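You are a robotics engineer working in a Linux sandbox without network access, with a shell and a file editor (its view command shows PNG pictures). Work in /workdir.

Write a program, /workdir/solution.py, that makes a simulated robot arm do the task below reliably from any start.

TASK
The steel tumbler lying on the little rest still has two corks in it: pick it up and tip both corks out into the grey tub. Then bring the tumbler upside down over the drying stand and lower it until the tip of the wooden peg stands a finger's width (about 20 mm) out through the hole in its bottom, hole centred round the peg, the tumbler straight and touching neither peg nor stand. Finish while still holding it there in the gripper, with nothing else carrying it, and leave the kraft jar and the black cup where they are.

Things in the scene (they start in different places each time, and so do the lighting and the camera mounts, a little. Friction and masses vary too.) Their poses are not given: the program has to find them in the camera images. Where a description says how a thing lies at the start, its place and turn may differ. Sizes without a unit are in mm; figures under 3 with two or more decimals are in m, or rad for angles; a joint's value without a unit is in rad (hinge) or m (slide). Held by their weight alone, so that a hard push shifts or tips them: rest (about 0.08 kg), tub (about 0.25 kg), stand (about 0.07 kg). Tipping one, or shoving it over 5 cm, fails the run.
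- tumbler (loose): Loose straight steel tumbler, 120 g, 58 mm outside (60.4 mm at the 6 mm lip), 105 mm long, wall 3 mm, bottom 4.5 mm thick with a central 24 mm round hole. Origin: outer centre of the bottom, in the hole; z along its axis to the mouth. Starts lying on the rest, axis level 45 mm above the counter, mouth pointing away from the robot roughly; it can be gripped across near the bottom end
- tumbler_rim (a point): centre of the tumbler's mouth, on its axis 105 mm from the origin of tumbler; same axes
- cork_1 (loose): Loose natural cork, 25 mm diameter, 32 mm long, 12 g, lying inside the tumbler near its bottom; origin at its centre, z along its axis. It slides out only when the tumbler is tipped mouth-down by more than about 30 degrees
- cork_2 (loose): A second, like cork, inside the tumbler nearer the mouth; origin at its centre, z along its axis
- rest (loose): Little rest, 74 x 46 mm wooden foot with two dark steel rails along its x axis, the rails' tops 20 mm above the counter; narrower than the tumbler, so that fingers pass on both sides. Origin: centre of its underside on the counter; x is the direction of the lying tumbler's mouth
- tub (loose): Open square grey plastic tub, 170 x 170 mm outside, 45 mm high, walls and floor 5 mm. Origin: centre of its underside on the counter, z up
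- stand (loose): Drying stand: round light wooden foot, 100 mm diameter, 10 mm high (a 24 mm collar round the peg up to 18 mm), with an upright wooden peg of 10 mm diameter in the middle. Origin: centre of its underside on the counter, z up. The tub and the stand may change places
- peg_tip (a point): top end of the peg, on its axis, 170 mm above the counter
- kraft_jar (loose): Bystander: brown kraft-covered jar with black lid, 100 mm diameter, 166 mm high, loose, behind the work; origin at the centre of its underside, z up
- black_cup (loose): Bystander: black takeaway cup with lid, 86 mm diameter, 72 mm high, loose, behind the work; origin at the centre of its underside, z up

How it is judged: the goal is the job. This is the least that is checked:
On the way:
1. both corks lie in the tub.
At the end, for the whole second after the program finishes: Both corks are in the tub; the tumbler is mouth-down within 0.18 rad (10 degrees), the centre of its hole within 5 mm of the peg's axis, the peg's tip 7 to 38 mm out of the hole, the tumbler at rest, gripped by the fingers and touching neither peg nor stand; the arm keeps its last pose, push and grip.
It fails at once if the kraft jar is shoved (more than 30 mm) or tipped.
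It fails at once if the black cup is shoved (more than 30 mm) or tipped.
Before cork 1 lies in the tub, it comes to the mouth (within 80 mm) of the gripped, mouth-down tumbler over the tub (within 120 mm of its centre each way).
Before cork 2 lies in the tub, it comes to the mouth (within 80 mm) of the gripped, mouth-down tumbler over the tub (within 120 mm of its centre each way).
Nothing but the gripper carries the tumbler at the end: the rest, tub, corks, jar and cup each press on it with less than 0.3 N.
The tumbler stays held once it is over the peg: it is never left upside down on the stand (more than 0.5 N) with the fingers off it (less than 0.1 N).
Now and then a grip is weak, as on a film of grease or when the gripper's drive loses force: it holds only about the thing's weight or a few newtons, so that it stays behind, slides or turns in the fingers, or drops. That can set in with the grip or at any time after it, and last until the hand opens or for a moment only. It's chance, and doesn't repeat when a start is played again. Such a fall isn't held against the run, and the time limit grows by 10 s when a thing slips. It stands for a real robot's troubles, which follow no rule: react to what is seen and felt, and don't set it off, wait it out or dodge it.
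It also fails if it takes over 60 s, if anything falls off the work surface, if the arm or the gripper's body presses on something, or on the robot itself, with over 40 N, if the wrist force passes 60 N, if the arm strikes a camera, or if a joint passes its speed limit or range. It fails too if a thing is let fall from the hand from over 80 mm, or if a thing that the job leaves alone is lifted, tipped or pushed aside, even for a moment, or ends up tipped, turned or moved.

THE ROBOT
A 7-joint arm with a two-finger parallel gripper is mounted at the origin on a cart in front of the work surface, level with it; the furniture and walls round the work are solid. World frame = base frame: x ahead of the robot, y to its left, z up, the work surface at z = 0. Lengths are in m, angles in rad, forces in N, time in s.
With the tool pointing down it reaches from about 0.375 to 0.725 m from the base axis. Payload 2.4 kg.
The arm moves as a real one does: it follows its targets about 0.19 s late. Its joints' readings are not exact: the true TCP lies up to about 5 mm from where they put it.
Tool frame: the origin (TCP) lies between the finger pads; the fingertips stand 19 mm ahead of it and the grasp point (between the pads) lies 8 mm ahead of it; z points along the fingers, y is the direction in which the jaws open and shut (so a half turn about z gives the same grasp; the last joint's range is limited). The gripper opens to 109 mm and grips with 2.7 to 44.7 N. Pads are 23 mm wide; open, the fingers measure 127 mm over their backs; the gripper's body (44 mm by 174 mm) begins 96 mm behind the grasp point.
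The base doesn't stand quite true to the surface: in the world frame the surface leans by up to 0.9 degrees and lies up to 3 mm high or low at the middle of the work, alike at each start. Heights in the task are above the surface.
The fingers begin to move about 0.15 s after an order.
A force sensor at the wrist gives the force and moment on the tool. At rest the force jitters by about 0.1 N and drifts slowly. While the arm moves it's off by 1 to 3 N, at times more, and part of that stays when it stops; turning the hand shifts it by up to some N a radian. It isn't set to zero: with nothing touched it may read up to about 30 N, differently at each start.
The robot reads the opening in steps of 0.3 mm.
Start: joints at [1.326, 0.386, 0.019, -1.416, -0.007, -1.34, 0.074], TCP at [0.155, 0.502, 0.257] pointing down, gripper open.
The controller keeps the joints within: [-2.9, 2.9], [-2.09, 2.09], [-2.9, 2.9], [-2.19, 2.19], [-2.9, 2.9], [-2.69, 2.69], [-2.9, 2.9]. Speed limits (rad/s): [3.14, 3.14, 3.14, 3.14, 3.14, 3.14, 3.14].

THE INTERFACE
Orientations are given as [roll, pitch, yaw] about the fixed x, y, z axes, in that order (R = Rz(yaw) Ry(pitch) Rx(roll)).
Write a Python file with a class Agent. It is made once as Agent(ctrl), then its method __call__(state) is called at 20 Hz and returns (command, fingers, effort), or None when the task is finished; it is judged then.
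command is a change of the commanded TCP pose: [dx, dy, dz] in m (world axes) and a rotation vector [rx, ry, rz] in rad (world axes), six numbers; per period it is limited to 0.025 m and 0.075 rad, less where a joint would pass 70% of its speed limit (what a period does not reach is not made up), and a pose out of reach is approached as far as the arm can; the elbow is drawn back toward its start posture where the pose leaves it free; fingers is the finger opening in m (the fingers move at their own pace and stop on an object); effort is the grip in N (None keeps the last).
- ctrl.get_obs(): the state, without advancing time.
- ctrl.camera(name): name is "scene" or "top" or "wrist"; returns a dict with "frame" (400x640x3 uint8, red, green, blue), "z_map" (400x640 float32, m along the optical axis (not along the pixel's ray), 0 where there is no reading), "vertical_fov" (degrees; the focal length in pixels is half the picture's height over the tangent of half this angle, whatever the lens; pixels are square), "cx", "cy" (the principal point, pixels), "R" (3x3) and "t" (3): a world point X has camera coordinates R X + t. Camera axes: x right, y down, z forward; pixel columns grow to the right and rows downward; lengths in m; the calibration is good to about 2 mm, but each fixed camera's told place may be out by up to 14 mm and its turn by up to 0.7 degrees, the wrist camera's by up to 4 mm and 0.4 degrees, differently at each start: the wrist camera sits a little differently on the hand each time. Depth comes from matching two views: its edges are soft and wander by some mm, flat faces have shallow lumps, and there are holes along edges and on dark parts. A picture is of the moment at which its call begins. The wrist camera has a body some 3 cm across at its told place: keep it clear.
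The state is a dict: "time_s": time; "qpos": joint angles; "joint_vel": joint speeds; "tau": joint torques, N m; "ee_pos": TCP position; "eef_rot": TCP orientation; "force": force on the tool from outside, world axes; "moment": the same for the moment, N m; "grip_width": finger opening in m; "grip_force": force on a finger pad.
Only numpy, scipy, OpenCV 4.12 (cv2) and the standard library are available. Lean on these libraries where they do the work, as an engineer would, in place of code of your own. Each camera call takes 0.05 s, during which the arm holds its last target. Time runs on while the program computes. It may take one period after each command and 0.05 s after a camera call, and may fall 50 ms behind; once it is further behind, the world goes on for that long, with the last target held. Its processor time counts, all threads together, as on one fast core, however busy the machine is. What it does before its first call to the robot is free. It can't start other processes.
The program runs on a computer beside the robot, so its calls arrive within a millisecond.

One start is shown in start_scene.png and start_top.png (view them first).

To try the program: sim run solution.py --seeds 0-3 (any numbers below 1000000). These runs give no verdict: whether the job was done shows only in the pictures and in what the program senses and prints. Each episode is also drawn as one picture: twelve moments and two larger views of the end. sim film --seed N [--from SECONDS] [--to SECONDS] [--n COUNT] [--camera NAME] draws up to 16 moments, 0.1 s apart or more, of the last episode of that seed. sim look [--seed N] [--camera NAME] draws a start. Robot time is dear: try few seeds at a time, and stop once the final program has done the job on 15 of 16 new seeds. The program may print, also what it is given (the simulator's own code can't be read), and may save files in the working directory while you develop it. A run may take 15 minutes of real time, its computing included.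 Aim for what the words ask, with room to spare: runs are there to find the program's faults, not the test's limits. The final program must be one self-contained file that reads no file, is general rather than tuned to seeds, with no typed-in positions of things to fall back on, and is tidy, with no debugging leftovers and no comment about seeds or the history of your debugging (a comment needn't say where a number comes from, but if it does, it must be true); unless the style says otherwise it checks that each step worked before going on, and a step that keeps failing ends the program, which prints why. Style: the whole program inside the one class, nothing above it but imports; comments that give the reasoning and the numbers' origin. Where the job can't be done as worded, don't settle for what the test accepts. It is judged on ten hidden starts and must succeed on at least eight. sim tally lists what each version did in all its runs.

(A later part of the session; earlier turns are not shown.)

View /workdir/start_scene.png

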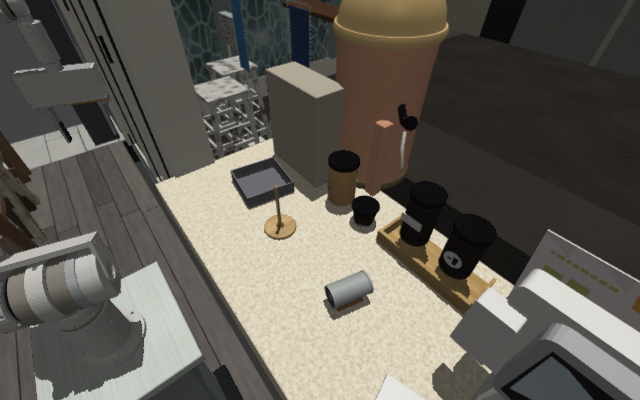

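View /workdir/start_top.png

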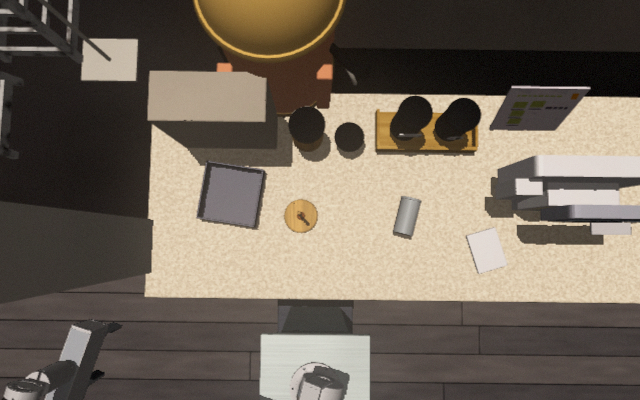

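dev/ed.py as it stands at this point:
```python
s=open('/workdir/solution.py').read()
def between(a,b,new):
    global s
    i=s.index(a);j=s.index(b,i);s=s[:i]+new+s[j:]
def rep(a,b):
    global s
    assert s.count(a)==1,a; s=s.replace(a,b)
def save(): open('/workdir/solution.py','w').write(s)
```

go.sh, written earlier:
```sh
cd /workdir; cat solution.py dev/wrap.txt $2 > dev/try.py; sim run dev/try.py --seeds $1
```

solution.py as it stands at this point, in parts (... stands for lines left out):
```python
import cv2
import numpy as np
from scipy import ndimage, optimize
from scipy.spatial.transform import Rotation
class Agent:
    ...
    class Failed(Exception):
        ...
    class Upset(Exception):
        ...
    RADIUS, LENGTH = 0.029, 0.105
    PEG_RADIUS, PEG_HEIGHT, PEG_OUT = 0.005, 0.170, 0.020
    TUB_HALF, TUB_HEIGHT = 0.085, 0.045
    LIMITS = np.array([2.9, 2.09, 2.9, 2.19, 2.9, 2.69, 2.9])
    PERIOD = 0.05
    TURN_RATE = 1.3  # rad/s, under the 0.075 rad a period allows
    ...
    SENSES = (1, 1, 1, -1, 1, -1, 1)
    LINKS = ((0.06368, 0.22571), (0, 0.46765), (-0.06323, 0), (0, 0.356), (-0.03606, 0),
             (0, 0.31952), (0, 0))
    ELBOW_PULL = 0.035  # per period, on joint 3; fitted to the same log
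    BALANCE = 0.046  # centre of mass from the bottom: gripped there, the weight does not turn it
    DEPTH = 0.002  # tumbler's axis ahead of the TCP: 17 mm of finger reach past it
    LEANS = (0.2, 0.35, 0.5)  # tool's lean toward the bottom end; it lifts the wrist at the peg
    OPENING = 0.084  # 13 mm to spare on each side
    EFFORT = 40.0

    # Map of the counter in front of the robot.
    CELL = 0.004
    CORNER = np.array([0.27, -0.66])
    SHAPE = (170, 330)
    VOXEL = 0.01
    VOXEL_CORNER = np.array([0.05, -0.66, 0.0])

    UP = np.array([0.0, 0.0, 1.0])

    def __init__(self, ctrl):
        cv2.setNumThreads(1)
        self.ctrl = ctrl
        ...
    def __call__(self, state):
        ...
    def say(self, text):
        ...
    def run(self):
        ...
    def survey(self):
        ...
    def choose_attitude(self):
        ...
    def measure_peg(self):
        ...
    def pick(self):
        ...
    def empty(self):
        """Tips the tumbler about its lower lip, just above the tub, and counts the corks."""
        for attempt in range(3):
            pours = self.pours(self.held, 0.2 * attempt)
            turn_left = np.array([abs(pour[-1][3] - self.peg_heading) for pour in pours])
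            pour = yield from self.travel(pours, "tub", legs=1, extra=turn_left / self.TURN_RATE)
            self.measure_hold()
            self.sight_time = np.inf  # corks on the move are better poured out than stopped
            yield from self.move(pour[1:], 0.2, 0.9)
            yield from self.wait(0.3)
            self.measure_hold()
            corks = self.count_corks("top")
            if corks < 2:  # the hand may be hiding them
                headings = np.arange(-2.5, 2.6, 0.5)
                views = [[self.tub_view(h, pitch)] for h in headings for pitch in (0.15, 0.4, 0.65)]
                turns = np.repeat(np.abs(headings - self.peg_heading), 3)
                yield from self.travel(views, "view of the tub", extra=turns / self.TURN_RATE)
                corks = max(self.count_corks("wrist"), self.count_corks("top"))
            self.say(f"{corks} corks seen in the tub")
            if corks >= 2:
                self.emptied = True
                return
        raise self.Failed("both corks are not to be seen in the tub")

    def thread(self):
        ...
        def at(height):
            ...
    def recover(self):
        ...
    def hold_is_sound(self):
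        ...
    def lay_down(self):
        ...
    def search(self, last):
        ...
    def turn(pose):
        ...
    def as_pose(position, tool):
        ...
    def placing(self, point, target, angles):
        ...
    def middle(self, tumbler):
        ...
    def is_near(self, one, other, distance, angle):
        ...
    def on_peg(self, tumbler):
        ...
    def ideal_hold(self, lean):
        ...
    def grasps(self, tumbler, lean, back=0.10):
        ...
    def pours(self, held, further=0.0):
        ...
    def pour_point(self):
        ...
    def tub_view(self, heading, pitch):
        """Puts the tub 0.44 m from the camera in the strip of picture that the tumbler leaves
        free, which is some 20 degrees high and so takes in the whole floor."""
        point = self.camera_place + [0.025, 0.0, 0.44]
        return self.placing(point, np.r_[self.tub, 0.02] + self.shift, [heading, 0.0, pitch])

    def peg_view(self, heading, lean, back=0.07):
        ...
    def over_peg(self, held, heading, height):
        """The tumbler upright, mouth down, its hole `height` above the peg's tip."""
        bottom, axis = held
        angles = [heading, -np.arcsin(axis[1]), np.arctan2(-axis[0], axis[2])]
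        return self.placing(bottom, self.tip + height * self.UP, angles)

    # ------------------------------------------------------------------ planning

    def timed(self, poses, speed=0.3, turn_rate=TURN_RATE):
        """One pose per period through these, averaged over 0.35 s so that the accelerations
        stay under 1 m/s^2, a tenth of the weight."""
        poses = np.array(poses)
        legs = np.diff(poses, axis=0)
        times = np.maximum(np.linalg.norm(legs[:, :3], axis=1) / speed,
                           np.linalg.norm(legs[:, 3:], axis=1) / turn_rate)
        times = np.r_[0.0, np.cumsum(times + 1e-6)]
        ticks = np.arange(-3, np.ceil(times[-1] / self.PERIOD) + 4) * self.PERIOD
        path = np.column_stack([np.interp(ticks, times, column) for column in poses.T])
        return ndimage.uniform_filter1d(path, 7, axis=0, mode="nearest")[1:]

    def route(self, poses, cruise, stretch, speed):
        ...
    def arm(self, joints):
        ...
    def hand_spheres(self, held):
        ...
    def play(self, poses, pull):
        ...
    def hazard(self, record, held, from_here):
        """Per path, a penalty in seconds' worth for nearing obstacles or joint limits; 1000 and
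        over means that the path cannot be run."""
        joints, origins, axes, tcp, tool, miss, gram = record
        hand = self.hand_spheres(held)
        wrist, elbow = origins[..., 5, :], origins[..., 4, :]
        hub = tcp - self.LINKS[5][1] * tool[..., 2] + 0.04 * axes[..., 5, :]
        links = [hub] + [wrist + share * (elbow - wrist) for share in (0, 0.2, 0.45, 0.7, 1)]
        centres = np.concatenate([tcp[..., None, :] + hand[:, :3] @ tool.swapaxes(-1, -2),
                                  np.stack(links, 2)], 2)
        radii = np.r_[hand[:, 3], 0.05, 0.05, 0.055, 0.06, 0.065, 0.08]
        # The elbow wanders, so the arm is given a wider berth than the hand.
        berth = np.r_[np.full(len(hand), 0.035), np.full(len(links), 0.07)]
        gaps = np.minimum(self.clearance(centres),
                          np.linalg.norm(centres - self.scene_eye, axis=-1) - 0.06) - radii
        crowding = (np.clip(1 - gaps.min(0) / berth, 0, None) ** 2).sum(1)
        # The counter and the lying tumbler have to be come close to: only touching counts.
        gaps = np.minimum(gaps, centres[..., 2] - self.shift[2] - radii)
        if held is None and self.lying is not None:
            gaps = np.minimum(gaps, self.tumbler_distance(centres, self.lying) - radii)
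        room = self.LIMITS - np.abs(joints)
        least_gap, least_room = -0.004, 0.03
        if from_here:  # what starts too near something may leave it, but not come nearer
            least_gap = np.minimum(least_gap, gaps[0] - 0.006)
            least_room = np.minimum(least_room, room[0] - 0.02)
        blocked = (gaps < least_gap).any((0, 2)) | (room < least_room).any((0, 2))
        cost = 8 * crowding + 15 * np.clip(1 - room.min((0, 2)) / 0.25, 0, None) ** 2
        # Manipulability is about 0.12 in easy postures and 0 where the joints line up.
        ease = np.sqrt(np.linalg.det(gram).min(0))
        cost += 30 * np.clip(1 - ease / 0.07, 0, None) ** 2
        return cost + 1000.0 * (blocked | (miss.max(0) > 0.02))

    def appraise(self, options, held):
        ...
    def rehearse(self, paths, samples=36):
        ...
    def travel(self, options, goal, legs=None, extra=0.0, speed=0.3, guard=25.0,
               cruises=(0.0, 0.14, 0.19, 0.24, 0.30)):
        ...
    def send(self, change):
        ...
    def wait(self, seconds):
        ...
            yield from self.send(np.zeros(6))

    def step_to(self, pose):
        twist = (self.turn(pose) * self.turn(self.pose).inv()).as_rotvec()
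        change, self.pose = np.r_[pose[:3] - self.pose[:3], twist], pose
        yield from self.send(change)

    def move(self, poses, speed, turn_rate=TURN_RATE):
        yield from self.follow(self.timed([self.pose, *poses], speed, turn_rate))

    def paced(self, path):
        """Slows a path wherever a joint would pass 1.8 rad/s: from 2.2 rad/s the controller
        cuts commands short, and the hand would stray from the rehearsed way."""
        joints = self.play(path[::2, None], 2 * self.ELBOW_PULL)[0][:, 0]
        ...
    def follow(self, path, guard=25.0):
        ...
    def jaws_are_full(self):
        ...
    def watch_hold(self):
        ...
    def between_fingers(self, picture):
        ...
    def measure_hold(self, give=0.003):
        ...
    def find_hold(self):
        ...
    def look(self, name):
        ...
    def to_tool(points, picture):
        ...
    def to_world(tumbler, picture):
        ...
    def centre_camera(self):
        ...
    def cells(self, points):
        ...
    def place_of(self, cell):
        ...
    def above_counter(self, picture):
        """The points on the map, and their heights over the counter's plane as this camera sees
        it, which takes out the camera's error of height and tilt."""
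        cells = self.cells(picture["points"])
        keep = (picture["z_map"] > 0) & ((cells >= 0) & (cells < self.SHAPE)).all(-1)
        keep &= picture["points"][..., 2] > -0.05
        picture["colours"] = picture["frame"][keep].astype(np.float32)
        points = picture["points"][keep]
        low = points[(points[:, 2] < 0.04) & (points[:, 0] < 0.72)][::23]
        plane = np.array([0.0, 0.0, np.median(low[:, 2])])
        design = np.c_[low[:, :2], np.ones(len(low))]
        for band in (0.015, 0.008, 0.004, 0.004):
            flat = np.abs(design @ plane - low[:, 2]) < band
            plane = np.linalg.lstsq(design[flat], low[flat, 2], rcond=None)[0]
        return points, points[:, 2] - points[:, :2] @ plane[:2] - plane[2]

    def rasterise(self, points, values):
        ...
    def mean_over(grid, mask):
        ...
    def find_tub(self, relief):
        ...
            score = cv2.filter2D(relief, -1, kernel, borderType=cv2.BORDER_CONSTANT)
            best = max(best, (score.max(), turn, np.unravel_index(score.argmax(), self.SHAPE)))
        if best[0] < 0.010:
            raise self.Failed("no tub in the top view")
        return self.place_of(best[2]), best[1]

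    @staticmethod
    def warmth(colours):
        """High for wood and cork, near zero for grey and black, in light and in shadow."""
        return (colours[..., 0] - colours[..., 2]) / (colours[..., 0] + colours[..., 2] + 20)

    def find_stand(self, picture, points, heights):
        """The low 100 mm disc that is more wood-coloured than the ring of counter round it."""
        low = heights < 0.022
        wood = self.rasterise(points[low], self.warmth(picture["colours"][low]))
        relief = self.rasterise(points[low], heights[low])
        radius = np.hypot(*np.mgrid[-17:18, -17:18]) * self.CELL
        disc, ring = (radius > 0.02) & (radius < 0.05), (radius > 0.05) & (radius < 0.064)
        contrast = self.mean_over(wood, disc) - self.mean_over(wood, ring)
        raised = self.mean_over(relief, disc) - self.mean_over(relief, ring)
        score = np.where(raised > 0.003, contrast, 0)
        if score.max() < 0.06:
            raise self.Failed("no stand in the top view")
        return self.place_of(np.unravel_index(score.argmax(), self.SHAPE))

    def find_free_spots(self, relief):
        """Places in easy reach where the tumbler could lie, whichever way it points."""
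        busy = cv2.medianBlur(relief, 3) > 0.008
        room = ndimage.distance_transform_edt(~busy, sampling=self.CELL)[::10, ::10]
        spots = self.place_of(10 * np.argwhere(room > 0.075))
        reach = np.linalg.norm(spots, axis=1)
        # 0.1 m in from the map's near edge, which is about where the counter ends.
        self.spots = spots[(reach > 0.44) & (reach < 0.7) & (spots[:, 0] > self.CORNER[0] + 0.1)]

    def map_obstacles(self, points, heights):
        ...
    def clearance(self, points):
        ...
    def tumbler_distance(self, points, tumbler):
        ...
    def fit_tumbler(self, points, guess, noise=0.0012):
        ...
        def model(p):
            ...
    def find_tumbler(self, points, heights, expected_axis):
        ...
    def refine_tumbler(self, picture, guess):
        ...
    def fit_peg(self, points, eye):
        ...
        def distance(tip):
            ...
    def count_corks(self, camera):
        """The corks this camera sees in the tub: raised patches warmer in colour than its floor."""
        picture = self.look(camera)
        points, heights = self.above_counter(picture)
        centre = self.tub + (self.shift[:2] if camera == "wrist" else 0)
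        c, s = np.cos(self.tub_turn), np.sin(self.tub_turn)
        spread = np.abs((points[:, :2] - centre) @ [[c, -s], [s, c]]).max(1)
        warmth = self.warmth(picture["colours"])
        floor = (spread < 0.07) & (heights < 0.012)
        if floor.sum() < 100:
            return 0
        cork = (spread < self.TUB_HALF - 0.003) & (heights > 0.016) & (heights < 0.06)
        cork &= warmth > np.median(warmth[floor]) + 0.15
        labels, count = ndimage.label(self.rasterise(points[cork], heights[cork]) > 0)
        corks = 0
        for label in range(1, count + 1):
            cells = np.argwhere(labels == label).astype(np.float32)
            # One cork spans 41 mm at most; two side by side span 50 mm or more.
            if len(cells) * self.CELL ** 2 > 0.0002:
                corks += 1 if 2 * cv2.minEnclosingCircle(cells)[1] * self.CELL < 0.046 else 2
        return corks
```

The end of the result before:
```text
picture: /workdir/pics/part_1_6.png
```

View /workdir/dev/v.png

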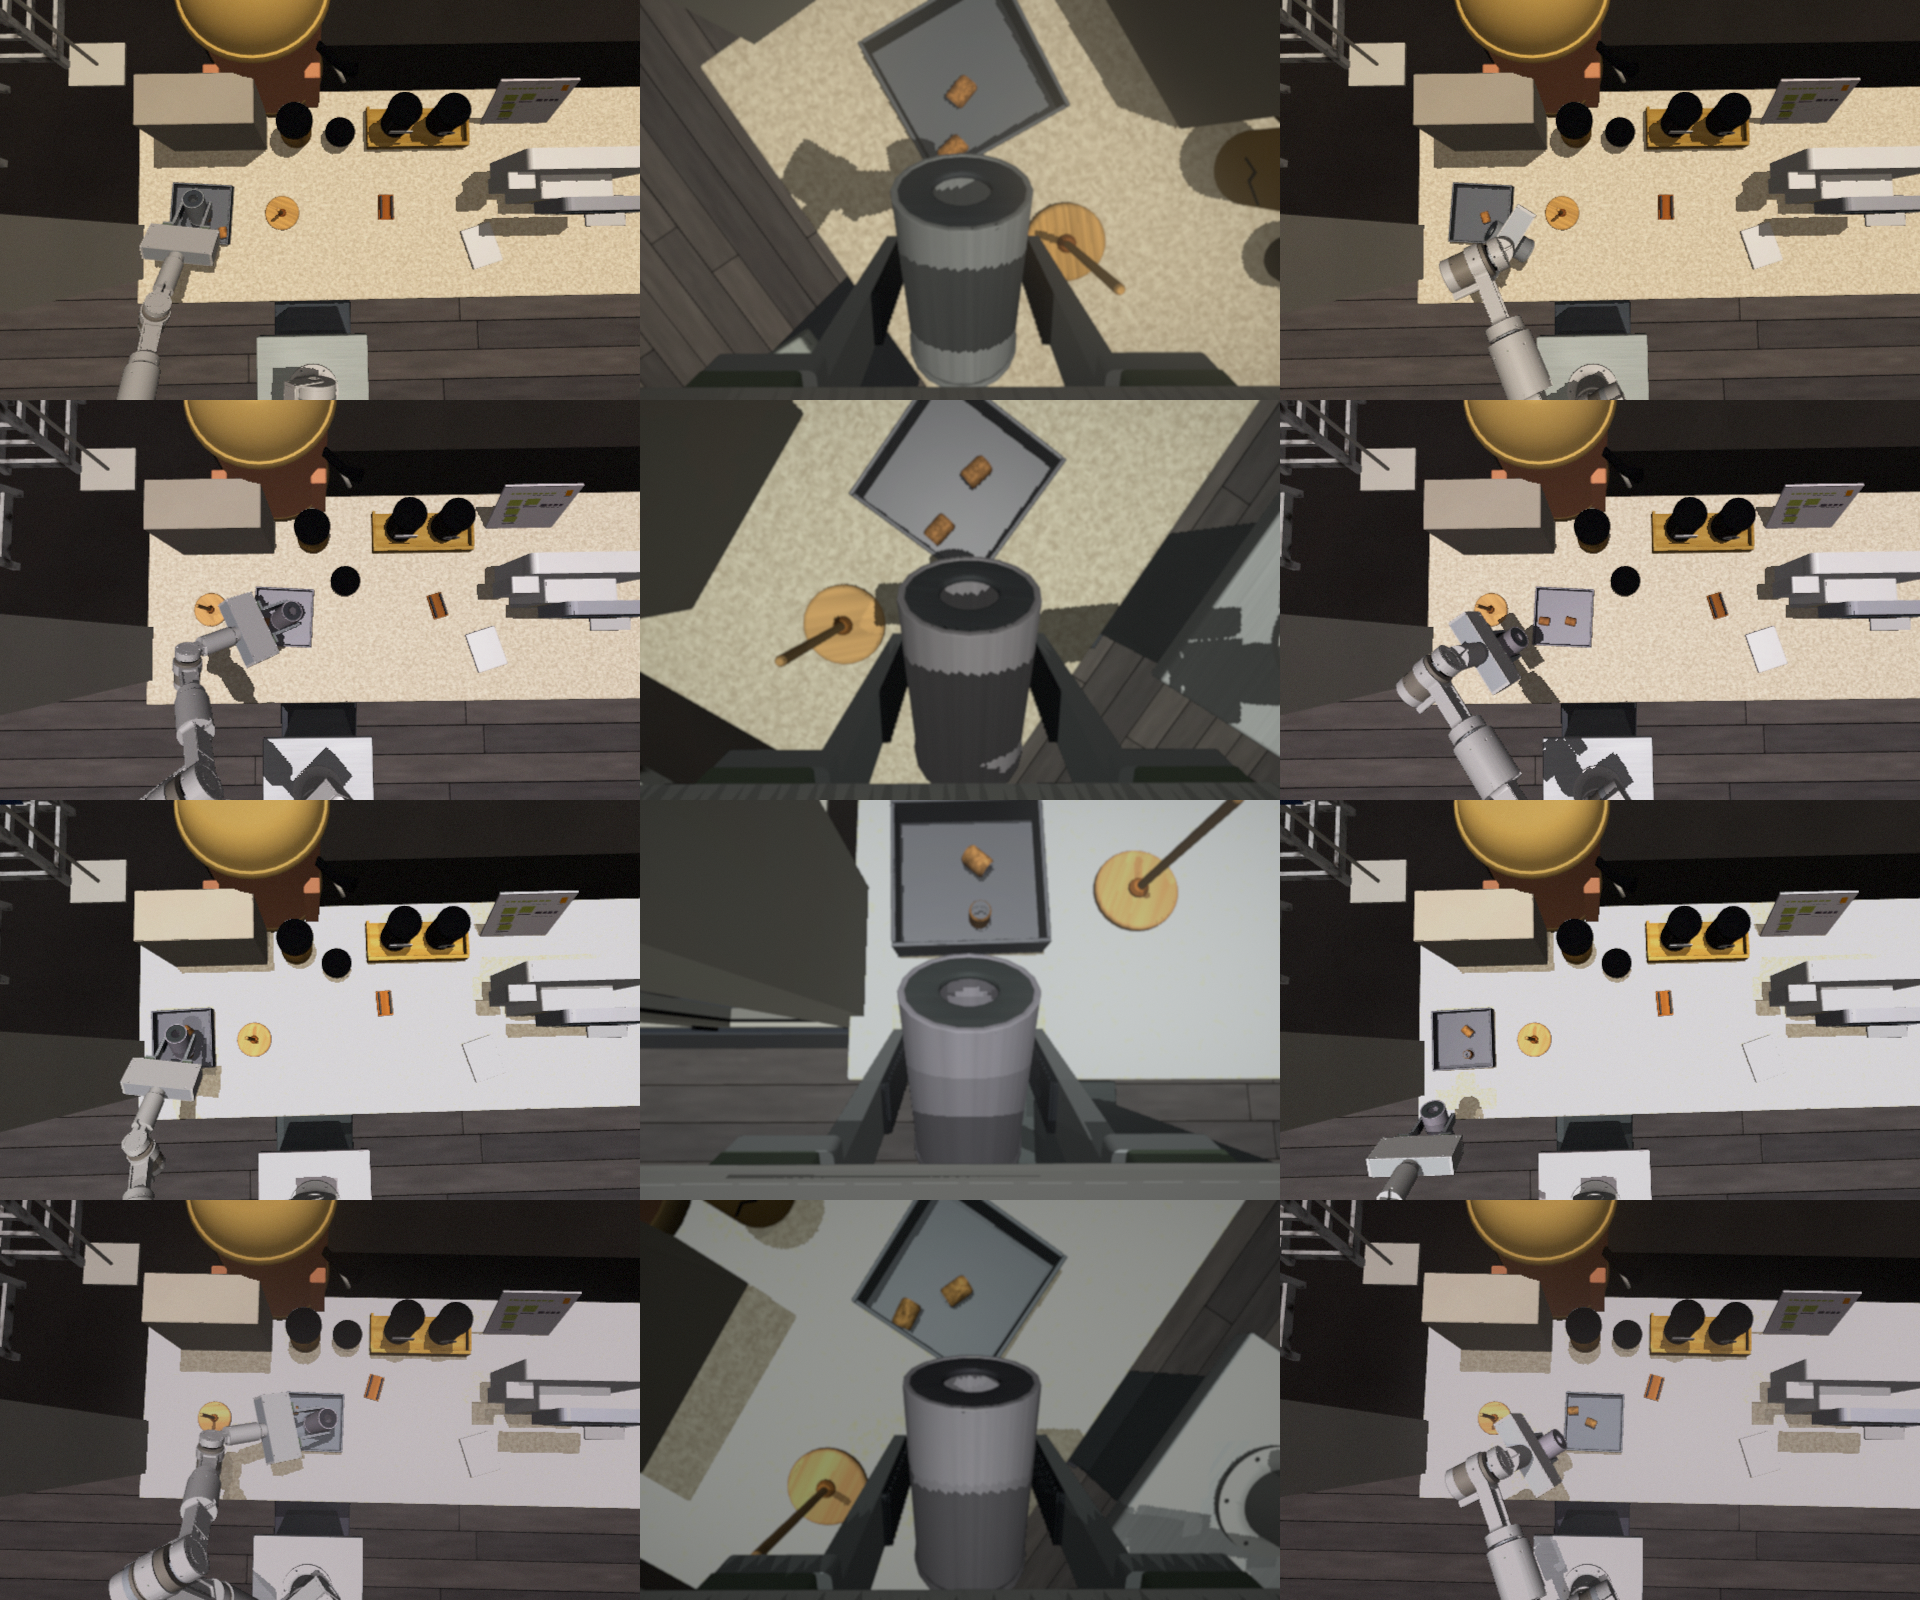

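```bash
cd /workdir/dev; python3 - <<'E'
from ed import *
between('''            corks = self.count_corks("top")
''','''            self.say(f"{corks}''','''            headings = np.arange(-2.5, 2.6, 0.25)
            views = [[self.tub_view(h, pitch)] for h in headings for pitch in (0.0, 0.25, 0.5)]
            turns = np.repeat(np.abs(headings - self.peg_heading), 3)
            yield from self.travel(views, "view of the tub", extra=turns / self.TURN_RATE)
            corks = max(self.count_corks("wrist"), self.count_corks("top"))
''')
rep("yield from self.move(pour[1:], 0.2, 0.9)","yield from self.move(pour[1:], 0.2)")
rep('''    def move(self, poses, speed, turn_rate=TURN_RATE):
        yield from self.follow(self.timed([self.pose, *poses], speed, turn_rate))''','''    def move(self, poses, speed):
        yield from self.follow(self.timed([self.pose, *poses], speed))''')
rep("def timed(self, poses, speed=0.3, turn_rate=TURN_RATE):","def timed(self, poses, speed):")
rep("axis=1) / turn_rate)","axis=1) / self.TURN_RATE)")
rep("Puts the tub 0.44 m","Puts the tub 0.47 m");rep("[0.025, 0.0, 0.44]","[0.03, 0.0, 0.47]")
rep('''        # Manipulability''','''        if held is not None:  # a tumbler that slips should land well in from the counter's edge
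            cost += 60 * np.clip(self.INSIDE - tcp[..., 0].min(0), 0, None)
        # Manipulability''')
rep('''    SHAPE = (170, 330)
''','''    SHAPE = (170, 330)
    INSIDE = 0.39  # x at 0.1 m in from the counter's near edge, which is furniture and stays put
''')
rep('''        # 0.1 m in from the map's near edge, which is about where the counter ends.
''','')
rep("self.CORNER[0] + 0.1)]","self.INSIDE)]")
rep('''raised patches warmer in colour than its floor."""''','''raised patches on its floor. Next to the walls
        colour has to tell them apart, but not elsewhere, as a cork's stamped end is grey."""''')
rep("cork &= warmth > np.median(warmth[floor]) + 0.15","cork &= (warmth > np.median(warmth[floor]) + 0.15) | (spread < 0.06)")
save()
E
cd ..; cat > dev/cc.py <<'E'
import sys,pickle,glob;sys.path.insert(0,'.')
import numpy as np,cv2
from solution import Agent
from scipy import ndimage
class C:
    def camera(s,n): return s.p[n]
    def get_obs(s): return s.st
for f in sys.argv[1:]:
    log,pics=pickle.load(open(f,'rb'));c=C();c.st=log[0][0];c.p={n:p for _,n,p in pics[:3]}
    a=Agent(c);a.state=c.st;a.say=lambda t:0;a.centre_camera();a.survey()
    from scipy.spatial.transform import Rotation as Ro
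    def use(i): _,n,p=pics[i];c.p[n]=p;c.st=dict(c.st,ee_pos=p['tcp'],eef_rot=Ro.from_matrix(p['tool']).as_euler('xyz'))
    use(3);p=a.look('wrist');P=p['points'][p['solid']];o=P-a.tip;a.shift=a.fit_peg(P[(np.hypot(*o[:,:2].T)<.05)&(abs(o[:,2])<.04)&(a.to_tool(P,p)[:,2]>.025)],p['eye'])-a.tip
    i=[i for i,p in enumerate(pics) if p[1]=='top'][-1];use(i);use(i-1)
    lab=ndimage.label;out=[]
    def spy(m):
        l,n=lab(m);out.append([(int((l==k).sum()*16),round(8*cv2.minEnclosingCircle(np.argwhere(l==k).astype('f4'))[1])) for k in range(1,n+1)]);return l,n
    ndimage.label=spy;print(f,a.count_corks('wrist'),a.count_corks('top'),out);ndimage.label=lab
E
python3 dev/cc.py dev/log_{424347054,567504067,547338175,426289218,100042892,818922693}.pkl
sed -i "s/if s.held is not None: print/if s.held is not None and (sys.exc_info()[0] or s.verbose): print/; s/^import pickle, time/import sys, pickle, time/; s/    def inject(s, st): pass/    verbose=False\n    def inject(s, st): pass/" dev/wrap.txt; bash dev/go.sh 7-14
```

```text
dev/log_424347054.pkl 2 2 [[(608, 34), (992, 38)], [(16, 0), (1120, 61), (16, 0), (16, 0), (16, 0), (16, 0)]]
dev/log_567504067.pkl 2 2 [[(928, 37), (640, 35)], [(16, 0), (16, 0), (304, 40), (272, 29)]]
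dev/log_547338175.pkl 2 2 [[(992, 40), (960, 38)], [(16, 0), (16, 0), (704, 37), (832, 37), (16, 0)]]
dev/log_426289218.pkl 2 2 [[(384, 29), (912, 38)], [(336, 29), (16, 0), (864, 40)]]
dev/log_100042892.pkl 2 2 [[(928, 39), (864, 36)], [(912, 39), (832, 40)]]
dev/log_818922693.pkl 2 2 [[(944, 37), (864, 37)], [(496, 27), (816, 36), (16, 0)]]
seed 7: ran (30.25 s, 0.75 s of it while the program computed)
  peaks (forces smoothed over 0.04 s; joint_speed as a share of its limit): {'wrist_N': 2.24, 'joint_speed': 0.59}
  printed:
    [  0.0 s] tumbler [ 0.388 -0.272  0.046], tub [ 0.652 -0.062], stand [0.516 0.314]
       0.0-3.6 peg cost 8.7 ok 5/20 [ 0.494  0.257  0.204  1.2   -0.     1.071] [ 0.14  0.45 -0.19 -2.    1.53 -1.05 -2.33]
    [  3.6 s] peg tip at [0.5117 0.3132 0.1775]
       3.6-9.3 tumbler cost 8.5 ok 36/160 [ 0.38  -0.288  0.141 -3.312 -0.174 -0.48 ] [-0.54  0.39 -0.44 -1.94  0.9  -0.81  1.8 ]
       9.3-10.7 grip cost 3.0 ok 3/8 [ 0.434 -0.277  0.052 -3.204 -0.174 -0.52 ] [-0.7   0.55 -0.16 -1.97  1.09 -0.63  1.52]
    [ 12.3 s] tumbler lifted
       12.3-15.4 tub cost 5.1 ok 147/160 [ 0.653 -0.131  0.103 -1.495 -0.    -0.298] [-0.4   0.84  0.27 -1.06  0.08 -1.35  1.27]
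       18.7-21.0 view of the tub cost 1.2 ok 160/160 [ 0.545 -0.037  0.339 -0.25   0.     0.   ] [-0.12  0.39  0.19 -1.17 -0.07 -1.59  0.3 ]
    [ 21.0 s] 2 corks seen in the tub
       21.0-24.9 peg cost 9.0 ok 20/20 [ 0.512  0.313  0.263  1.2   -0.003  1.078] [-0.08  0.32  0.27 -1.94  1.4  -0.8  -2.06]
    [ 28.1 s] peg 11.7 mm out, 0.8 mm off centre, tumbler 0.4 degrees off upright
    [ 28.9 s] peg 19.1 mm out, 0.9 mm off centre, tumbler 0.6 degrees off upright
    [ 28.9 s] done
    dev/log_120132613.pkl end 28.9
seed 8: ran (30.18 s, 0.88 s of it while the program computed)
  peaks (forces smoothed over 0.04 s; joint_speed as a share of its limit): {'wrist_N': 2.99, 'joint_speed': 0.56}
  printed:
    [  0.0 s] tumbler [ 0.483 -0.131  0.045], tub [0.576 0.338], stand [0.444 0.118]
       0.0-4.4 peg cost 3.5 ok 20/20 [0.446 0.057 0.204 1.6   0.    1.071] [-0.48  0.58  0.08 -1.73  0.89 -1.5  -2.38]
    [  4.4 s] peg tip at [0.4419 0.1234 0.174 ]
       4.4-10.1 tumbler cost 14.6 ok 64/160 [ 0.483 -0.142  0.137 -2.862 -0.175 -0.5  ] [-0.32  0.41 -0.27 -1.88  0.85 -0.82  1.76]
       10.1-11.8 grip cost 11.1 ok 4/8 [ 0.529 -0.108  0.054 -2.83  -0.174 -0.52 ] [-0.42  0.55 -0.02 -1.92  0.96 -0.59  1.65]
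    [ 13.4 s] tumbler lifted
       13.4-16.0 tub cost 13.6 ok 87/160 [ 0.536  0.26   0.101 -1.869 -0.    -0.301] [ 0.29  0.54  0.15 -1.65  0.22 -0.77  2.13]
       18.0-22.7 view of the tub cost 14.0 ok 92/160 [ 0.557  0.101  0.247  1.5   -0.     0.5  ] [-0.34  0.42  0.46 -1.46  0.34 -1.23 -1.53]
    [ 22.7 s] 2 corks seen in the tub
       22.7-24.8 peg cost 5.7 ok 20/20 [0.442 0.122 0.26  1.6   0.005 1.071] [-0.55  0.42  0.36 -1.8   0.9  -1.41 -2.18]
    [ 27.9 s] peg 12.6 mm out, 0.8 mm off centre, tumbler 0.6 degrees off upright
    [ 28.8 s] peg 20.1 mm out, 1.0 mm off centre, tumbler 0.7 degrees off upright
    [ 28.8 s] done
    dev/log_84820538.pkl end 28.7833
seed 9: ran (30.78 s, 0.68 s of it while the program computed)
  peaks (forces smoothed over 0.04 s; joint_speed as a share of its limit): {'wrist_N': 3.2, 'joint_speed': 0.59}
  printed:
    [  0.0 s] tumbler [ 0.416 -0.35   0.049], tub [0.564 0.334], stand [0.46  0.066]
       0.0-4.2 peg cost 3.1 ok 20/20 [ 0.462  0.     0.194  1.6   -0.     1.221] [-0.6   0.73  0.12 -1.6   0.89 -1.65 -2.43]
    [  4.2 s] peg tip at [0.4458 0.0579 0.1739]
       4.2-9.8 tumbler cost 5.1 ok 79/100 [ 0.417 -0.359  0.148 -3.19   0.    -0.304] [-0.47  0.51 -0.44 -1.66  0.56 -0.87  2.02]
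       9.8-11.1 grip cost 1.0 ok 5/5 [ 0.448 -0.352  0.051 -3.192  0.    -0.358] [-0.63  0.59 -0.16 -1.79  0.61 -0.56  1.95]
    [ 12.7 s] tumbler lifted
       12.7-19.5 tub cost 9.3 ok 96/160 [ 0.572  0.364  0.1    0.935 -0.    -0.149] [ 0.5   0.89  0.33 -0.96 -0.29 -1.47 -0.15]
       21.5-23.2 view of the tub cost 1.1 ok 160/160 [ 0.545  0.22   0.336  1.5    0.    -0.   ] [ 0.26  0.47  0.34 -1.05 -0.15 -1.63 -0.94]
    [ 23.2 s] 3 corks seen in the tub
       23.2-25.4 peg cost 6.1 ok 20/20 [ 0.446  0.057  0.26   1.6   -0.003  1.221] [-0.61  0.55  0.23 -1.71  0.93 -1.6  -2.32]
    [ 28.6 s] peg 11.8 mm out, 2.0 mm off centre, tumbler 0.7 degrees off upright
    [ 29.4 s] peg 19.7 mm out, 1.3 mm off centre, tumbler 0.7 degrees off upright
    [ 29.4 s] done
    dev/log_217840620.pkl end 29.4333
seed 10: ran (27.52 s, 0.72 s of it while the program computed)
  peaks (forces smoothed over 0.04 s; joint_speed as a share of its limit): {'wrist_N': 2.58, 'joint_speed': 0.58}
  printed:
    [  0.0 s] tumbler [ 0.531 -0.217  0.044], tub [ 0.464 -0.042], stand [0.496 0.286]
       0.0-3.6 peg cost 5.6 ok 10/20 [0.486 0.225 0.204 1.4   0.    1.071] [-0.02  0.51 -0.1  -1.88  1.29 -1.21 -2.31]
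    [  3.6 s] peg tip at [0.4957 0.2818 0.1734]
       3.6-8.6 tumbler cost 4.9 ok 93/160 [ 0.527 -0.222  0.137 -3.059 -0.    -0.502] [-0.19  0.49 -0.44 -1.79  0.87 -0.66  1.88]
       8.6-9.9 grip cost 1.1 ok 7/8 [ 0.582 -0.216  0.051 -3.052  0.    -0.514] [-0.36  0.62 -0.12 -1.78  0.88 -0.43  1.85]
    [ 11.5 s] tumbler lifted
       11.5-13.8 tub cost 2.2 ok 146/160 [ 0.442 -0.111  0.099 -1.89  -0.    -0.295] [-0.47  0.42  0.13 -1.88  0.31 -0.88  1.34]
       15.8-17.7 view of the tub cost 1.2 ok 160/160 [ 0.407  0.043  0.335 -1.    -0.     0.   ] [ 0.21  0.12 -0.02 -1.56 -0.   -1.47  1.19]
    [ 17.7 s] 2 corks seen in the tub
       17.7-22.2 peg cost 7.4 ok 20/20 [0.496 0.282 0.259 1.4   0.    1.078] [-0.12  0.39  0.21 -1.85  1.22 -1.05 -2.08]
    [ 25.3 s] peg 12.7 mm out, 0.5 mm off centre, tumbler 0.1 degrees off upright
    [ 26.2 s] peg 19.9 mm out, 0.9 mm off centre, tumbler 0.1 degrees off upright
    [ 26.2 s] done
    dev/log_126927492.pkl end 26.1667
seed 11: ran (29.43 s, 0.83 s of it while the program computed)
  peaks (forces smoothed over 0.04 s; joint_speed as a share of its limit): {'wrist_N': 2.93, 'joint_speed': 0.59}
  printed:
    [  0.0 s] tumbler [ 0.419 -0.25   0.046], tub [0.54  0.022], stand [0.572 0.226]
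       0.0-4.1 peg cost 8.7 ok 5/20 [0.56  0.158 0.184 1.4   0.    1.371] [-0.32  0.8   0.07 -1.68  1.34 -1.44 -2.47]
    [  4.1 s] peg tip at [0.5868 0.2281 0.1728]
       4.1-9.8 tumbler cost 5.2 ok 54/160 [ 0.461 -0.259  0.147 -3.529  0.    -0.162] [-0.02  0.59 -0.68 -1.63  0.49 -0.92  2.67]
       9.8-11.5 grip cost 1.2 ok 7/8 [ 0.482 -0.264  0.05  -3.514  0.    -0.211] [-0.18  0.65 -0.4  -1.76  0.47 -0.61  2.67]
    [ 13.1 s] tumbler lifted
       13.1-15.7 tub cost 6.8 ok 74/160 [ 5.300e-01 -3.800e-02  1.000e-01 -1.959e+00  0.000e+00 -1.000e-03] [-0.03  0.53  0.03 -1.66 -0.02 -0.95  1.97]
       17.6-19.4 view of the tub cost 1.2 ok 158/160 [ 0.421  0.145  0.299 -0.75   0.     0.25 ] [ 0.61  0.15 -0.03 -1.68 -0.25 -1.27  1.4 ]
    [ 19.4 s] 2 corks seen in the tub
       19.4-24.1 peg cost 8.8 ok 16/20 [ 0.587  0.226  0.257  1.4   -0.002  1.37 ] [-0.42  0.67  0.43 -1.67  1.28 -1.2  -2.24]
    [ 27.2 s] peg 11.7 mm out, 0.8 mm off centre, tumbler 0.2 degrees off upright
    [ 28.0 s] peg 19.8 mm out, 0.2 mm off centre, tumbler 0.1 degrees off upright
    [ 28.0 s] done
    dev/log_628198970.pkl end 28.0333
seed 12: ran (28.47 s, 0.77 s of it while the program computed)
  peaks (forces smoothed over 0.04 s; joint_speed as a share of its limit): {'wrist_N': 2.18, 'joint_speed': 0.59}
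  printed:
    [  0.0 s] tumbler [ 0.39  -0.178  0.045], tub [0.536 0.094], stand [0.552 0.282]
       0.0-4.0 peg cost 8.6 ok 10/20 [ 0.54   0.214  0.184  1.4   -0.     1.371] [-0.21  0.76  0.05 -1.78  1.43 -1.38 -2.53]
    [  4.0 s] peg tip at [0.5446 0.2692 0.1772]
       4.0-9.7 tumbler cost 5.3 ok 38/160 [ 0.409 -0.2    0.151 -3.493 -0.    -0.186] [ 0.19  0.47 -0.8  -1.84  0.5  -0.82  2.66]
       9.7-11.4 grip cost 1.9 ok 4/8 [ 0.437 -0.203  0.052 -3.513  0.    -0.211] [-0.03  0.57 -0.47 -1.94  0.52 -0.52  2.67]
    [ 13.0 s] tumbler lifted
       13.0-15.4 tub cost 9.5 ok 48/160 [ 4.990e-01  2.100e-02  1.040e-01 -2.026e+00  0.000e+00 -1.000e-03] [ 0.15  0.49 -0.05 -1.74  0.03 -0.92  2.11]
       17.4-19.2 view of the tub cost 1.2 ok 160/160 [ 0.45   0.153  0.339 -0.75   0.    -0.   ] [ 0.38  0.25  0.03 -1.38 -0.01 -1.51  1.16]
    [ 19.2 s] 2 corks seen in the tub
       19.2-23.1 peg cost 7.6 ok 20/20 [0.544 0.268 0.262 1.4   0.004 1.361] [-0.33  0.59  0.36 -1.8   1.38 -1.18 -2.32]
    [ 26.2 s] peg 12.2 mm out, 0.5 mm off centre, tumbler 0.3 degrees off upright
    [ 27.1 s] peg 20.2 mm out, 0.3 mm off centre, tumbler 0.5 degrees off upright
    [ 27.1 s] done
    dev/log_353412056.pkl end 27.0667
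seed 13: ran (27.84 s, 0.79 s of it while the program computed)
  peaks (forces smoothed over 0.04 s; joint_speed as a share of its limit): {'wrist_N': 2.94, 'joint_speed': 0.54}
  printed:
    [  0.0 s] tumbler [ 0.459 -0.321  0.048], tub [0.568 0.254], stand [ 0.548 -0.074]
       0.0-5.0 peg cost 3.9 ok 20/20 [ 0.55  -0.008  0.194 -1.6    0.     1.221] [ 0.83  1.06 -0.64 -1.38 -0.56 -1.4   2.19]
    [  5.0 s] peg tip at [ 0.536  -0.0809  0.1757]
       5.0-8.1 tumbler cost 3.4 ok 94/160 [ 0.464 -0.329  0.148 -3.174  0.    -0.292] [-0.47  0.49 -0.27 -1.64  0.41 -0.84  2.23]
       8.1-9.5 grip cost 1.0 ok 5/5 [ 0.493 -0.327  0.053 -3.149 -0.    -0.358] [-0.61  0.6  -0.05 -1.75  0.48 -0.55  2.12]
    [ 11.1 s] tumbler lifted
       11.1-15.0 tub cost 4.8 ok 77/160 [ 0.557  0.184  0.103 -1.179 -0.    -0.149] [ 0.09  0.61  0.33 -1.5  -0.04 -1.06  1.57]
       17.6-20.1 view of the tub cost 1.8 ok 155/160 [ 0.476  0.317  0.338 -0.75  -0.    -0.   ] [ 0.56  0.45  0.16 -1.08 -0.07 -1.61  1.45]
    [ 20.1 s] 2 corks seen in the tub
       20.1-22.4 peg cost 6.4 ok 20/20 [ 5.360e-01 -8.000e-02  2.620e-01 -1.600e+00  1.000e-03  1.221e+00] [ 0.65  0.79 -0.39 -1.54 -0.84 -1.47  2.27]
    [ 25.6 s] peg 12.4 mm out, 1.0 mm off centre, tumbler 0.1 degrees off upright
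    [ 26.4 s] peg 19.0 mm out, 0.7 mm off centre, tumbler 0.4 degrees off upright
    [ 26.4 s] done
    dev/log_878413063.pkl end 26.4417
seed 14: ran (31.32 s, 0.62 s of it while the program computed)
  peaks (forces smoothed over 0.04 s; joint_speed as a share of its limit): {'wrist_N': 3.7, 'joint_speed': 0.58}
  printed:
    [  0.0 s] tumbler [ 0.404 -0.216  0.045], tub [0.568 0.322], stand [ 0.436 -0.03 ]
       0.0-4.8 peg cost 3.7 ok 17/20 [ 0.424 -0.098  0.184  1.4    0.     1.371] [-0.91  0.81  0.19 -1.65  0.89 -1.7  -2.52]
    [  4.8 s] peg tip at [ 0.4371 -0.0443  0.171 ]
       4.8-9.6 tumbler cost 4.6 ok 69/100 [ 0.427 -0.219  0.146 -2.665  0.    -0.212] [-0.19  0.45 -0.46 -1.75  0.48 -0.94  1.78]
       9.6-11.0 grip cost 1.0 ok 5/5 [ 0.455 -0.204  0.052 -2.598  0.    -0.212] [-0.32  0.56 -0.21 -1.84  0.46 -0.7   1.75]
    [ 12.6 s] tumbler lifted
       12.6-18.9 tub cost 9.1 ok 103/160 [0.55  0.367 0.098 1.516 0.    0.002] [ 0.46  0.75  0.35 -1.26 -0.25 -1.18 -0.7 ]
       21.3-23.8 view of the tub cost 1.1 ok 149/160 [ 0.564  0.202  0.333  1.5    0.    -0.   ] [ 0.29  0.52  0.23 -0.99 -0.11 -1.65 -1.02]
    [ 23.8 s] 2 corks seen in the tub
       23.8-26.0 peg cost 6.1 ok 20/20 [ 0.437 -0.045  0.257  1.4    0.002  1.369] [-0.83  0.64  0.18 -1.71  0.98 -1.71 -2.41]
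    [ 29.1 s] peg 11.8 mm out, 0.6 mm off centre, tumbler 0.3 degrees off upright
    [ 29.9 s] peg 20.0 mm out, 0.4 mm off centre, tumbler 0.2 degrees off upright
    [ 29.9 s] done
    dev/log_71909515.pkl end 29.925
seed 7 drawn, picture: /workdir/pics/film_29_7.png
seed 8 drawn, picture: /workdir/pics/film_29_8.png
seed 9 drawn, picture: /workdir/pics/film_29_9.png
seed 10 drawn, picture: /workdir/pics/film_29_10.png
seed 11 drawn, picture: /workdir/pics/film_29_11.png
seed 12 drawn, picture: /workdir/pics/film_29_12.png
seed 13 drawn, picture: /workdir/pics/film_29_13.png
seed 14 drawn, picture: /workdir/pics/film_29_14.png
8 run
```

```bash
cd /workdir/dev; python3 - <<'E'
from ed import *
rep('''        picture["colours"] = picture["frame"][keep].astype(np.float32)
''','''        picture["kept"] = keep
''')
rep('self.warmth(picture["colours"][low])','self.warmth(picture)[low]')
rep('self.warmth(picture["colours"])','self.warmth(picture)')
rep('def warmth(colours):','def warmth(picture):')
rep('''        return (colours[..., 0] - colours[..., 2]) / (colours[..., 0] + colours[..., 2] + 20)''','''        red, _, blue = picture["frame"][picture["kept"]].astype(np.float32).T
        return (red - blue) / (red + blue + 20)''')
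rep("cork &= (warmth > np.median(warmth[floor]) + 0.15) | (spread < 0.06)",'''inner = (spread < 0.06) & picture["solid"][picture["kept"]]
        cork &= inner | (warmth > np.median(warmth[floor]) + 0.15)''')
save()
E
cd ..; python3 dev/cc.py dev/log_{424347054,567504067,547338175,426289218,100042892,818922693,120132613,84820538,217840620,126927492,628198970,353412056,878413063,71909515}.pkl | sed 's/(16, 0),\? \?//g'
cat > dev/inj.txt <<'E'

Logged = Agent
class Agent(Logged):
    t0=None; over=False
    def __call__(s, st):
        r=Logged.__call__(s, st)
        if r is None: return r
        t=st['time_s']
        if s.t0 is None and s.held is not None and s.sight is not None and (WHEN): s.t0=t; print('   INJECT at',t,s.pose.round(2))
        if s.t0 is not None and not s.over:
            if r[1]>0 or t>s.t0+DUR: s.over=True
            else: return r[0],FING,EFF
        return r
E
cat > dev/inj.sh <<'E'
# name seeds when dur fingers effort
cd /workdir; (cat solution.py dev/wrap.txt; python3 -c "
import sys;print(open('dev/inj.txt').read().replace('WHEN',sys.argv[1]).replace('DUR',sys.argv[2]).replace('FING',sys.argv[3]).replace('EFF',sys.argv[4]))" "$3" $4 $5 $6) > dev/forced_$1.py; echo "== $1"; sim run dev/forced_$1.py --seeds $2 | grep -v '^  printed'
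E
bash dev/inj.sh behind 10 True 0.5 0.066 40
bash dev/inj.sh weak 9 "s.pose[2]>.17" 99 0.0 2.7
bash dev/inj.sh drop 13 "s.pose[1]>-.2" 0.4 0.07 40
bash dev/inj.sh dropempty 11 "s.emptied and s.pose[3]>0" 0.4 0.07 40
```

```text
dev/log_424347054.pkl 2 1 [[(608, 34), (992, 38)], [(704, 33), ]]
dev/log_567504067.pkl 2 0 [[(928, 37), (640, 35)], [(48, 8)]]
dev/log_547338175.pkl 2 2 [[(960, 40), (912, 37)], [(704, 37), (832, 37), ]]
dev/log_426289218.pkl 2 2 [[(352, 27), (912, 38)], [(320, 29), (832, 40)]]
dev/log_100042892.pkl 2 2 [[(928, 39), (864, 36)], [(896, 39), (832, 40)]]
dev/log_818922693.pkl 2 2 [[(944, 37), (864, 37)], [(496, 27), (816, 36)]]
dev/log_120132613.pkl 1 0 [[(848, 38), (160, 23), ], []]
dev/log_84820538.pkl 2 2 [[(928, 38), (992, 40)], [(736, 36), (800, 35)]]
dev/log_217840620.pkl 2 1 [[(1776, 67)], [(848, 43)]]
dev/log_126927492.pkl 2 2 [[(1184, 54)], [(1008, 56), (32, 4)]]
dev/log_628198970.pkl 2 2 [[(2016, 76)], [(1632, 75)]]
dev/log_353412056.pkl 2 2 [[(880, 37), (896, 37)], [(416, 37), (864, 37)]]
dev/log_878413063.pkl 2 2 [[(928, 38), (928, 37)], [(928, 41), (832, 36)]]
dev/log_71909515.pkl 2 1 [[(1120, 57)], [(480, 38)]]
== behind
seed 10: ran (15.52 s, 0.57 s of it while the program computed)
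  peaks (forces smoothed over 0.04 s; joint_speed as a share of its limit): {'wrist_N': 37.81, 'joint_speed': 0.58}
    [  0.0 s] tumbler [ 0.531 -0.217  0.044], tub [ 0.464 -0.042], stand [0.496 0.286]
       0.0-3.6 peg cost 5.6 ok 10/20 [0.486 0.225 0.204 1.4   0.    1.071] [-0.02  0.51 -0.1  -1.88  1.29 -1.21 -2.31]
    [  3.6 s] peg tip at [0.4957 0.2818 0.1734]
       3.6-8.5 tumbler cost 4.9 ok 93/160 [ 0.527 -0.222  0.137 -3.059  0.    -0.502] [-0.19  0.49 -0.44 -1.79  0.87 -0.66  1.88]
       8.5-9.9 grip cost 1.1 ok 7/8 [ 0.582 -0.216  0.051 -3.051  0.    -0.513] [-0.36  0.62 -0.12 -1.78  0.88 -0.43  1.85]
       INJECT at 10.3917 [ 0.58 -0.22  0.05 -3.05  0.   -0.51]
    [ 10.6 s] the grip has lost its force
    [ 14.2 s] giving up: the arm does not reach its pose
    dev/log_588811008.pkl end 14.2167
seed 10 drawn, picture: /workdir/pics/film_30_10.png
1 run
== weak
seed 9: ran (30.11 s, 0.96 s of it while the program computed)
  peaks (forces smoothed over 0.04 s; joint_speed as a share of its limit): {'wrist_N': 3.62, 'joint_speed': 0.55}
    [  0.0 s] tumbler [ 0.416 -0.35   0.049], tub [0.564 0.334], stand [0.46  0.066]
       0.0-4.4 peg cost 3.1 ok 20/20 [ 0.462  0.     0.194  1.6   -0.     1.221] [-0.6   0.73  0.12 -1.6   0.89 -1.65 -2.43]
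    [  4.4 s] peg tip at [0.4459 0.0578 0.174 ]
       4.4-9.8 tumbler cost 5.1 ok 79/100 [ 0.417 -0.359  0.148 -3.19   0.    -0.304] [-0.47  0.51 -0.44 -1.66  0.56 -0.87  2.02]
       9.8-11.2 grip cost 1.0 ok 5/5 [ 0.448 -0.352  0.051 -3.19  -0.    -0.358] [-0.63  0.59 -0.15 -1.79  0.61 -0.56  1.95]
    [ 12.8 s] tumbler lifted
       INJECT at 13.4167 [ 0.45 -0.35  0.18 -3.19 -0.   -0.36]
    [ 13.5 s] the grip has lost its force
       13.5-15.2 counter cost 0.9 ok 160/160 [ 0.447 -0.353  0.053 -3.19  -0.    -0.351] [-0.74  0.56  0.02 -1.82  0.43 -0.52  2.11]
       15.7-17.1 tumbler cost 1.0 ok 96/100 [ 0.414 -0.351  0.147 -3.185 -0.    -0.347] [-0.78  0.38  0.   -1.79  0.35 -0.74  2.18]
       17.1-18.4 grip cost 1.0 ok 5/5 [ 0.447 -0.353  0.051 -3.192  0.    -0.356] [-0.78  0.55  0.07 -1.84  0.39 -0.5   2.14]
    [ 20.0 s] tumbler lifted
    [ 28.8 s] giving up: the arm does not reach its pose
    dev/log_53385010.pkl end 28.8083
seed 9 drawn, picture: /workdir/pics/film_31_9.png
1 run
== drop
seed 13: ran (56.2 s, 1.45 s of it while the program computed)
  peaks (forces smoothed over 0.04 s; joint_speed as a share of its limit): {'wrist_N': 19.71, 'joint_speed': 0.53}
    [  0.0 s] tumbler [ 0.459 -0.321  0.048], tub [0.568 0.254], stand [ 0.548 -0.074]
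       0.0-4.8 peg cost 3.9 ok 20/20 [ 0.55  -0.008  0.194 -1.6    0.     1.221] [ 0.83  1.06 -0.64 -1.38 -0.56 -1.4   2.19]
    [  4.8 s] peg tip at [ 0.5361 -0.0809  0.1756]
       4.8-7.9 tumbler cost 3.4 ok 94/160 [ 0.464 -0.329  0.148 -3.174  0.    -0.292] [-0.47  0.49 -0.27 -1.64  0.41 -0.84  2.23]
       7.9-9.2 grip cost 1.0 ok 5/5 [ 0.493 -0.328  0.053 -3.147  0.    -0.358] [-0.61  0.6  -0.05 -1.75  0.48 -0.55  2.11]
    [  9.8 s] the grip has lost its force
       9.8-10.6 counter cost 0.4 ok 124/160 [ 0.492 -0.328  0.055 -3.147  0.    -0.348] [-0.64  0.59 -0.01 -1.76  0.42 -0.55  2.17]
       11.1-12.1 tumbler cost 1.0 ok 96/100 [ 0.457 -0.327  0.146 -3.148  0.    -0.358] [-0.68  0.41 -0.01 -1.75  0.35 -0.73  2.22]
       12.1-13.4 grip cost 1.0 ok 5/5 [ 0.492 -0.328  0.052 -3.148  0.    -0.358] [-0.68  0.58  0.06 -1.78  0.37 -0.52  2.21]
    [ 15.0 s] tumbler lifted
       INJECT at 16.5917 [ 0.51 -0.19  0.3  -2.62  0.   -0.3 ]
    [ 16.8 s] the grip has lost its force
       16.8-19.8 counter cost 1.5 ok 152/160 [ 0.534 -0.229  0.074 -2.452  0.    -0.363] [-0.65  0.59  0.17 -1.66  0.34 -0.79  1.71]
       20.2-22.1 search cost 1.2 ok 64/64 [ 0.554 -0.16   0.26  -2.452 -0.     0.   ] [-0.28  0.49  0.1  -1.25 -0.05 -1.41  2.27]
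    [ 22.1 s] tumbler found at [ 0.557 -0.184  0.035]
       22.1-24.3 peg cost 2.0 ok 20/20 [ 0.538 -0.015  0.2   -1.6    0.     1.221] [ 0.58  0.85 -0.11 -1.52 -0.89 -1.62  2.45]
    [ 24.3 s] peg tip at [ 0.5361 -0.0811  0.1758]
       24.3-28.2 tumbler cost 4.8 ok 50/160 [ 0.515 -0.196  0.129 -3.248 -0.175 -0.349] [-0.43  0.43 -0.05 -1.79  0.48 -0.7   2.47]
       28.2-29.6 grip cost 2.4 ok 4/8 [ 0.55  -0.182  0.037 -3.243 -0.175 -0.358] [-0.46  0.59  0.06 -1.83  0.52 -0.48  2.44]
    [ 31.2 s] tumbler lifted
       31.2-35.7 tub cost 5.0 ok 47/160 [ 0.557  0.185  0.103 -1.179  0.    -0.153] [ 0.12  0.62  0.29 -1.49 -0.01 -1.06  1.54]
       38.3-40.1 view of the tub cost 1.8 ok 155/160 [ 0.461  0.295  0.338 -0.5   -0.     0.   ] [ 0.58  0.4   0.1  -1.16 -0.04 -1.58  1.17]
    [ 40.1 s] 1 corks seen in the tub
       40.1-43.5 tub cost 4.2 ok 160/160 [ 0.49   0.301  0.103  2.221  0.    -0.15 ] [ 0.49  0.58  0.32 -1.6  -0.37 -1.04 -1.27]
       46.2-47.9 view of the tub cost 1.3 ok 160/160 [0.503 0.075 0.302 1.25  0.    0.25 ] [-0.02  0.25  0.13 -1.48  0.21 -1.31 -1.2 ]
    [ 47.9 s] 1 corks seen in the tub
       47.9-50.0 tub cost 11.3 ok 160/160 [ 0.501  0.308  0.103  2.021 -0.    -0.152] [ 0.58  0.63  0.18 -1.49 -0.29 -1.09 -1.15]
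       52.9-54.8 view of the tub cost 8.9 ok 158/160 [ 0.483  0.016  0.248  1.25  -0.     0.5  ] [-0.3   0.26  0.1  -1.68  0.52 -1.19 -1.65]
    [ 54.8 s] 1 corks seen in the tub
    [ 54.8 s] giving up: both corks are not to be seen in the tub
    dev/log_629101431.pkl end 54.75
seed 13 drawn, picture: /workdir/pics/film_32_13.png
1 run
== dropempty
seed 11: ran (51.1 s, 1.45 s of it while the program computed)
  peaks (forces smoothed over 0.04 s; joint_speed as a share of its limit): {'wrist_N': 24.93, 'joint_speed': 0.59}
    [  0.0 s] tumbler [ 0.419 -0.25   0.046], tub [0.54  0.022], stand [0.572 0.226]
       0.0-4.2 peg cost 8.7 ok 5/20 [0.56  0.158 0.184 1.4   0.    1.371] [-0.32  0.8   0.07 -1.68  1.34 -1.44 -2.47]
    [  4.2 s] peg tip at [0.5867 0.2281 0.1727]
       4.2-9.9 tumbler cost 5.2 ok 54/160 [ 0.461 -0.26   0.147 -3.529  0.    -0.162] [-0.02  0.59 -0.68 -1.63  0.49 -0.92  2.67]
       9.9-11.6 grip cost 1.2 ok 7/8 [ 0.482 -0.264  0.05  -3.517  0.    -0.211] [-0.18  0.65 -0.4  -1.76  0.47 -0.61  2.67]
    [ 13.2 s] tumbler lifted
       13.2-15.8 tub cost 6.8 ok 73/160 [ 5.300e-01 -3.800e-02  1.000e-01 -1.959e+00  0.000e+00 -1.000e-03] [-0.02  0.53  0.03 -1.66 -0.02 -0.95  1.97]
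       17.7-19.4 view of the tub cost 1.2 ok 158/160 [ 0.421  0.145  0.299 -0.75   0.     0.25 ] [ 0.61  0.15 -0.03 -1.68 -0.25 -1.27  1.4 ]
    [ 19.4 s] 2 corks seen in the tub
       INJECT at 20.5 [0.45 0.16 0.29 0.05 0.   0.  ]
    [ 20.7 s] the grip has lost its force
       20.7-22.6 counter cost 1.5 ok 160/160 [ 0.414  0.226  0.045  0.24   0.    -0.198] [ 0.48  0.61  0.08 -1.72  0.02 -1.    0.3 ]
       23.1-25.7 search cost 1.2 ok 64/64 [0.456 0.169 0.26  0.192 0.    0.   ] [ 0.43  0.31 -0.   -1.53  0.   -1.31  0.23]
    [ 25.7 s] tumbler found at [0.488 0.167 0.031]
       25.7-28.6 peg cost 2.2 ok 20/20 [0.575 0.16  0.187 1.4   0.    1.371] [-0.63  0.81  0.57 -1.71  1.13 -1.15 -2.34]
    [ 28.6 s] peg tip at [0.5871 0.2278 0.1717]
       28.6-31.7 tumbler cost 19.9 ok 60/100 [ 0.5    0.208  0.125  0.39  -0.349 -0.204] [ 0.75  0.74 -0.22 -1.34 -0.16 -1.34  0.27]
    [ 33.7 s] the hand has bumped into something
       34.2-35.0 tumbler cost 17.5 ok 60/100 [ 0.499  0.208  0.129  0.382 -0.349 -0.187] [ 0.69  0.71 -0.11 -1.38 -0.23 -1.33  0.33]
    [ 37.0 s] the hand has bumped into something
       37.4-38.2 tumbler cost 17.5 ok 60/100 [ 0.5    0.208  0.129  0.383 -0.349 -0.188] [ 0.67  0.7  -0.08 -1.38 -0.25 -1.34  0.35]
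    [ 40.2 s] the hand has bumped into something
       40.6-41.4 tumbler cost 17.9 ok 60/100 [ 0.5    0.208  0.129  0.377 -0.349 -0.186] [ 0.67  0.7  -0.07 -1.38 -0.26 -1.34  0.36]
    [ 43.4 s] the hand has bumped into something
       43.8-44.6 tumbler cost 17.8 ok 60/100 [ 0.5    0.208  0.129  0.378 -0.349 -0.187] [ 0.66  0.7  -0.06 -1.38 -0.26 -1.34  0.36]
    [ 46.6 s] the hand has bumped into something
       47.0-47.8 tumbler cost 17.8 ok 60/100 [ 0.5    0.208  0.129  0.379 -0.349 -0.187] [ 0.66  0.7  -0.06 -1.39 -0.26 -1.34  0.36]
    [ 49.8 s] the hand has bumped into something
    [ 49.8 s] giving up: the tumbler cannot be kept steady in the fingers
    dev/log_345210647.pkl end 49.8
seed 11 drawn, picture: /workdir/pics/film_33_11.png
1 run
```

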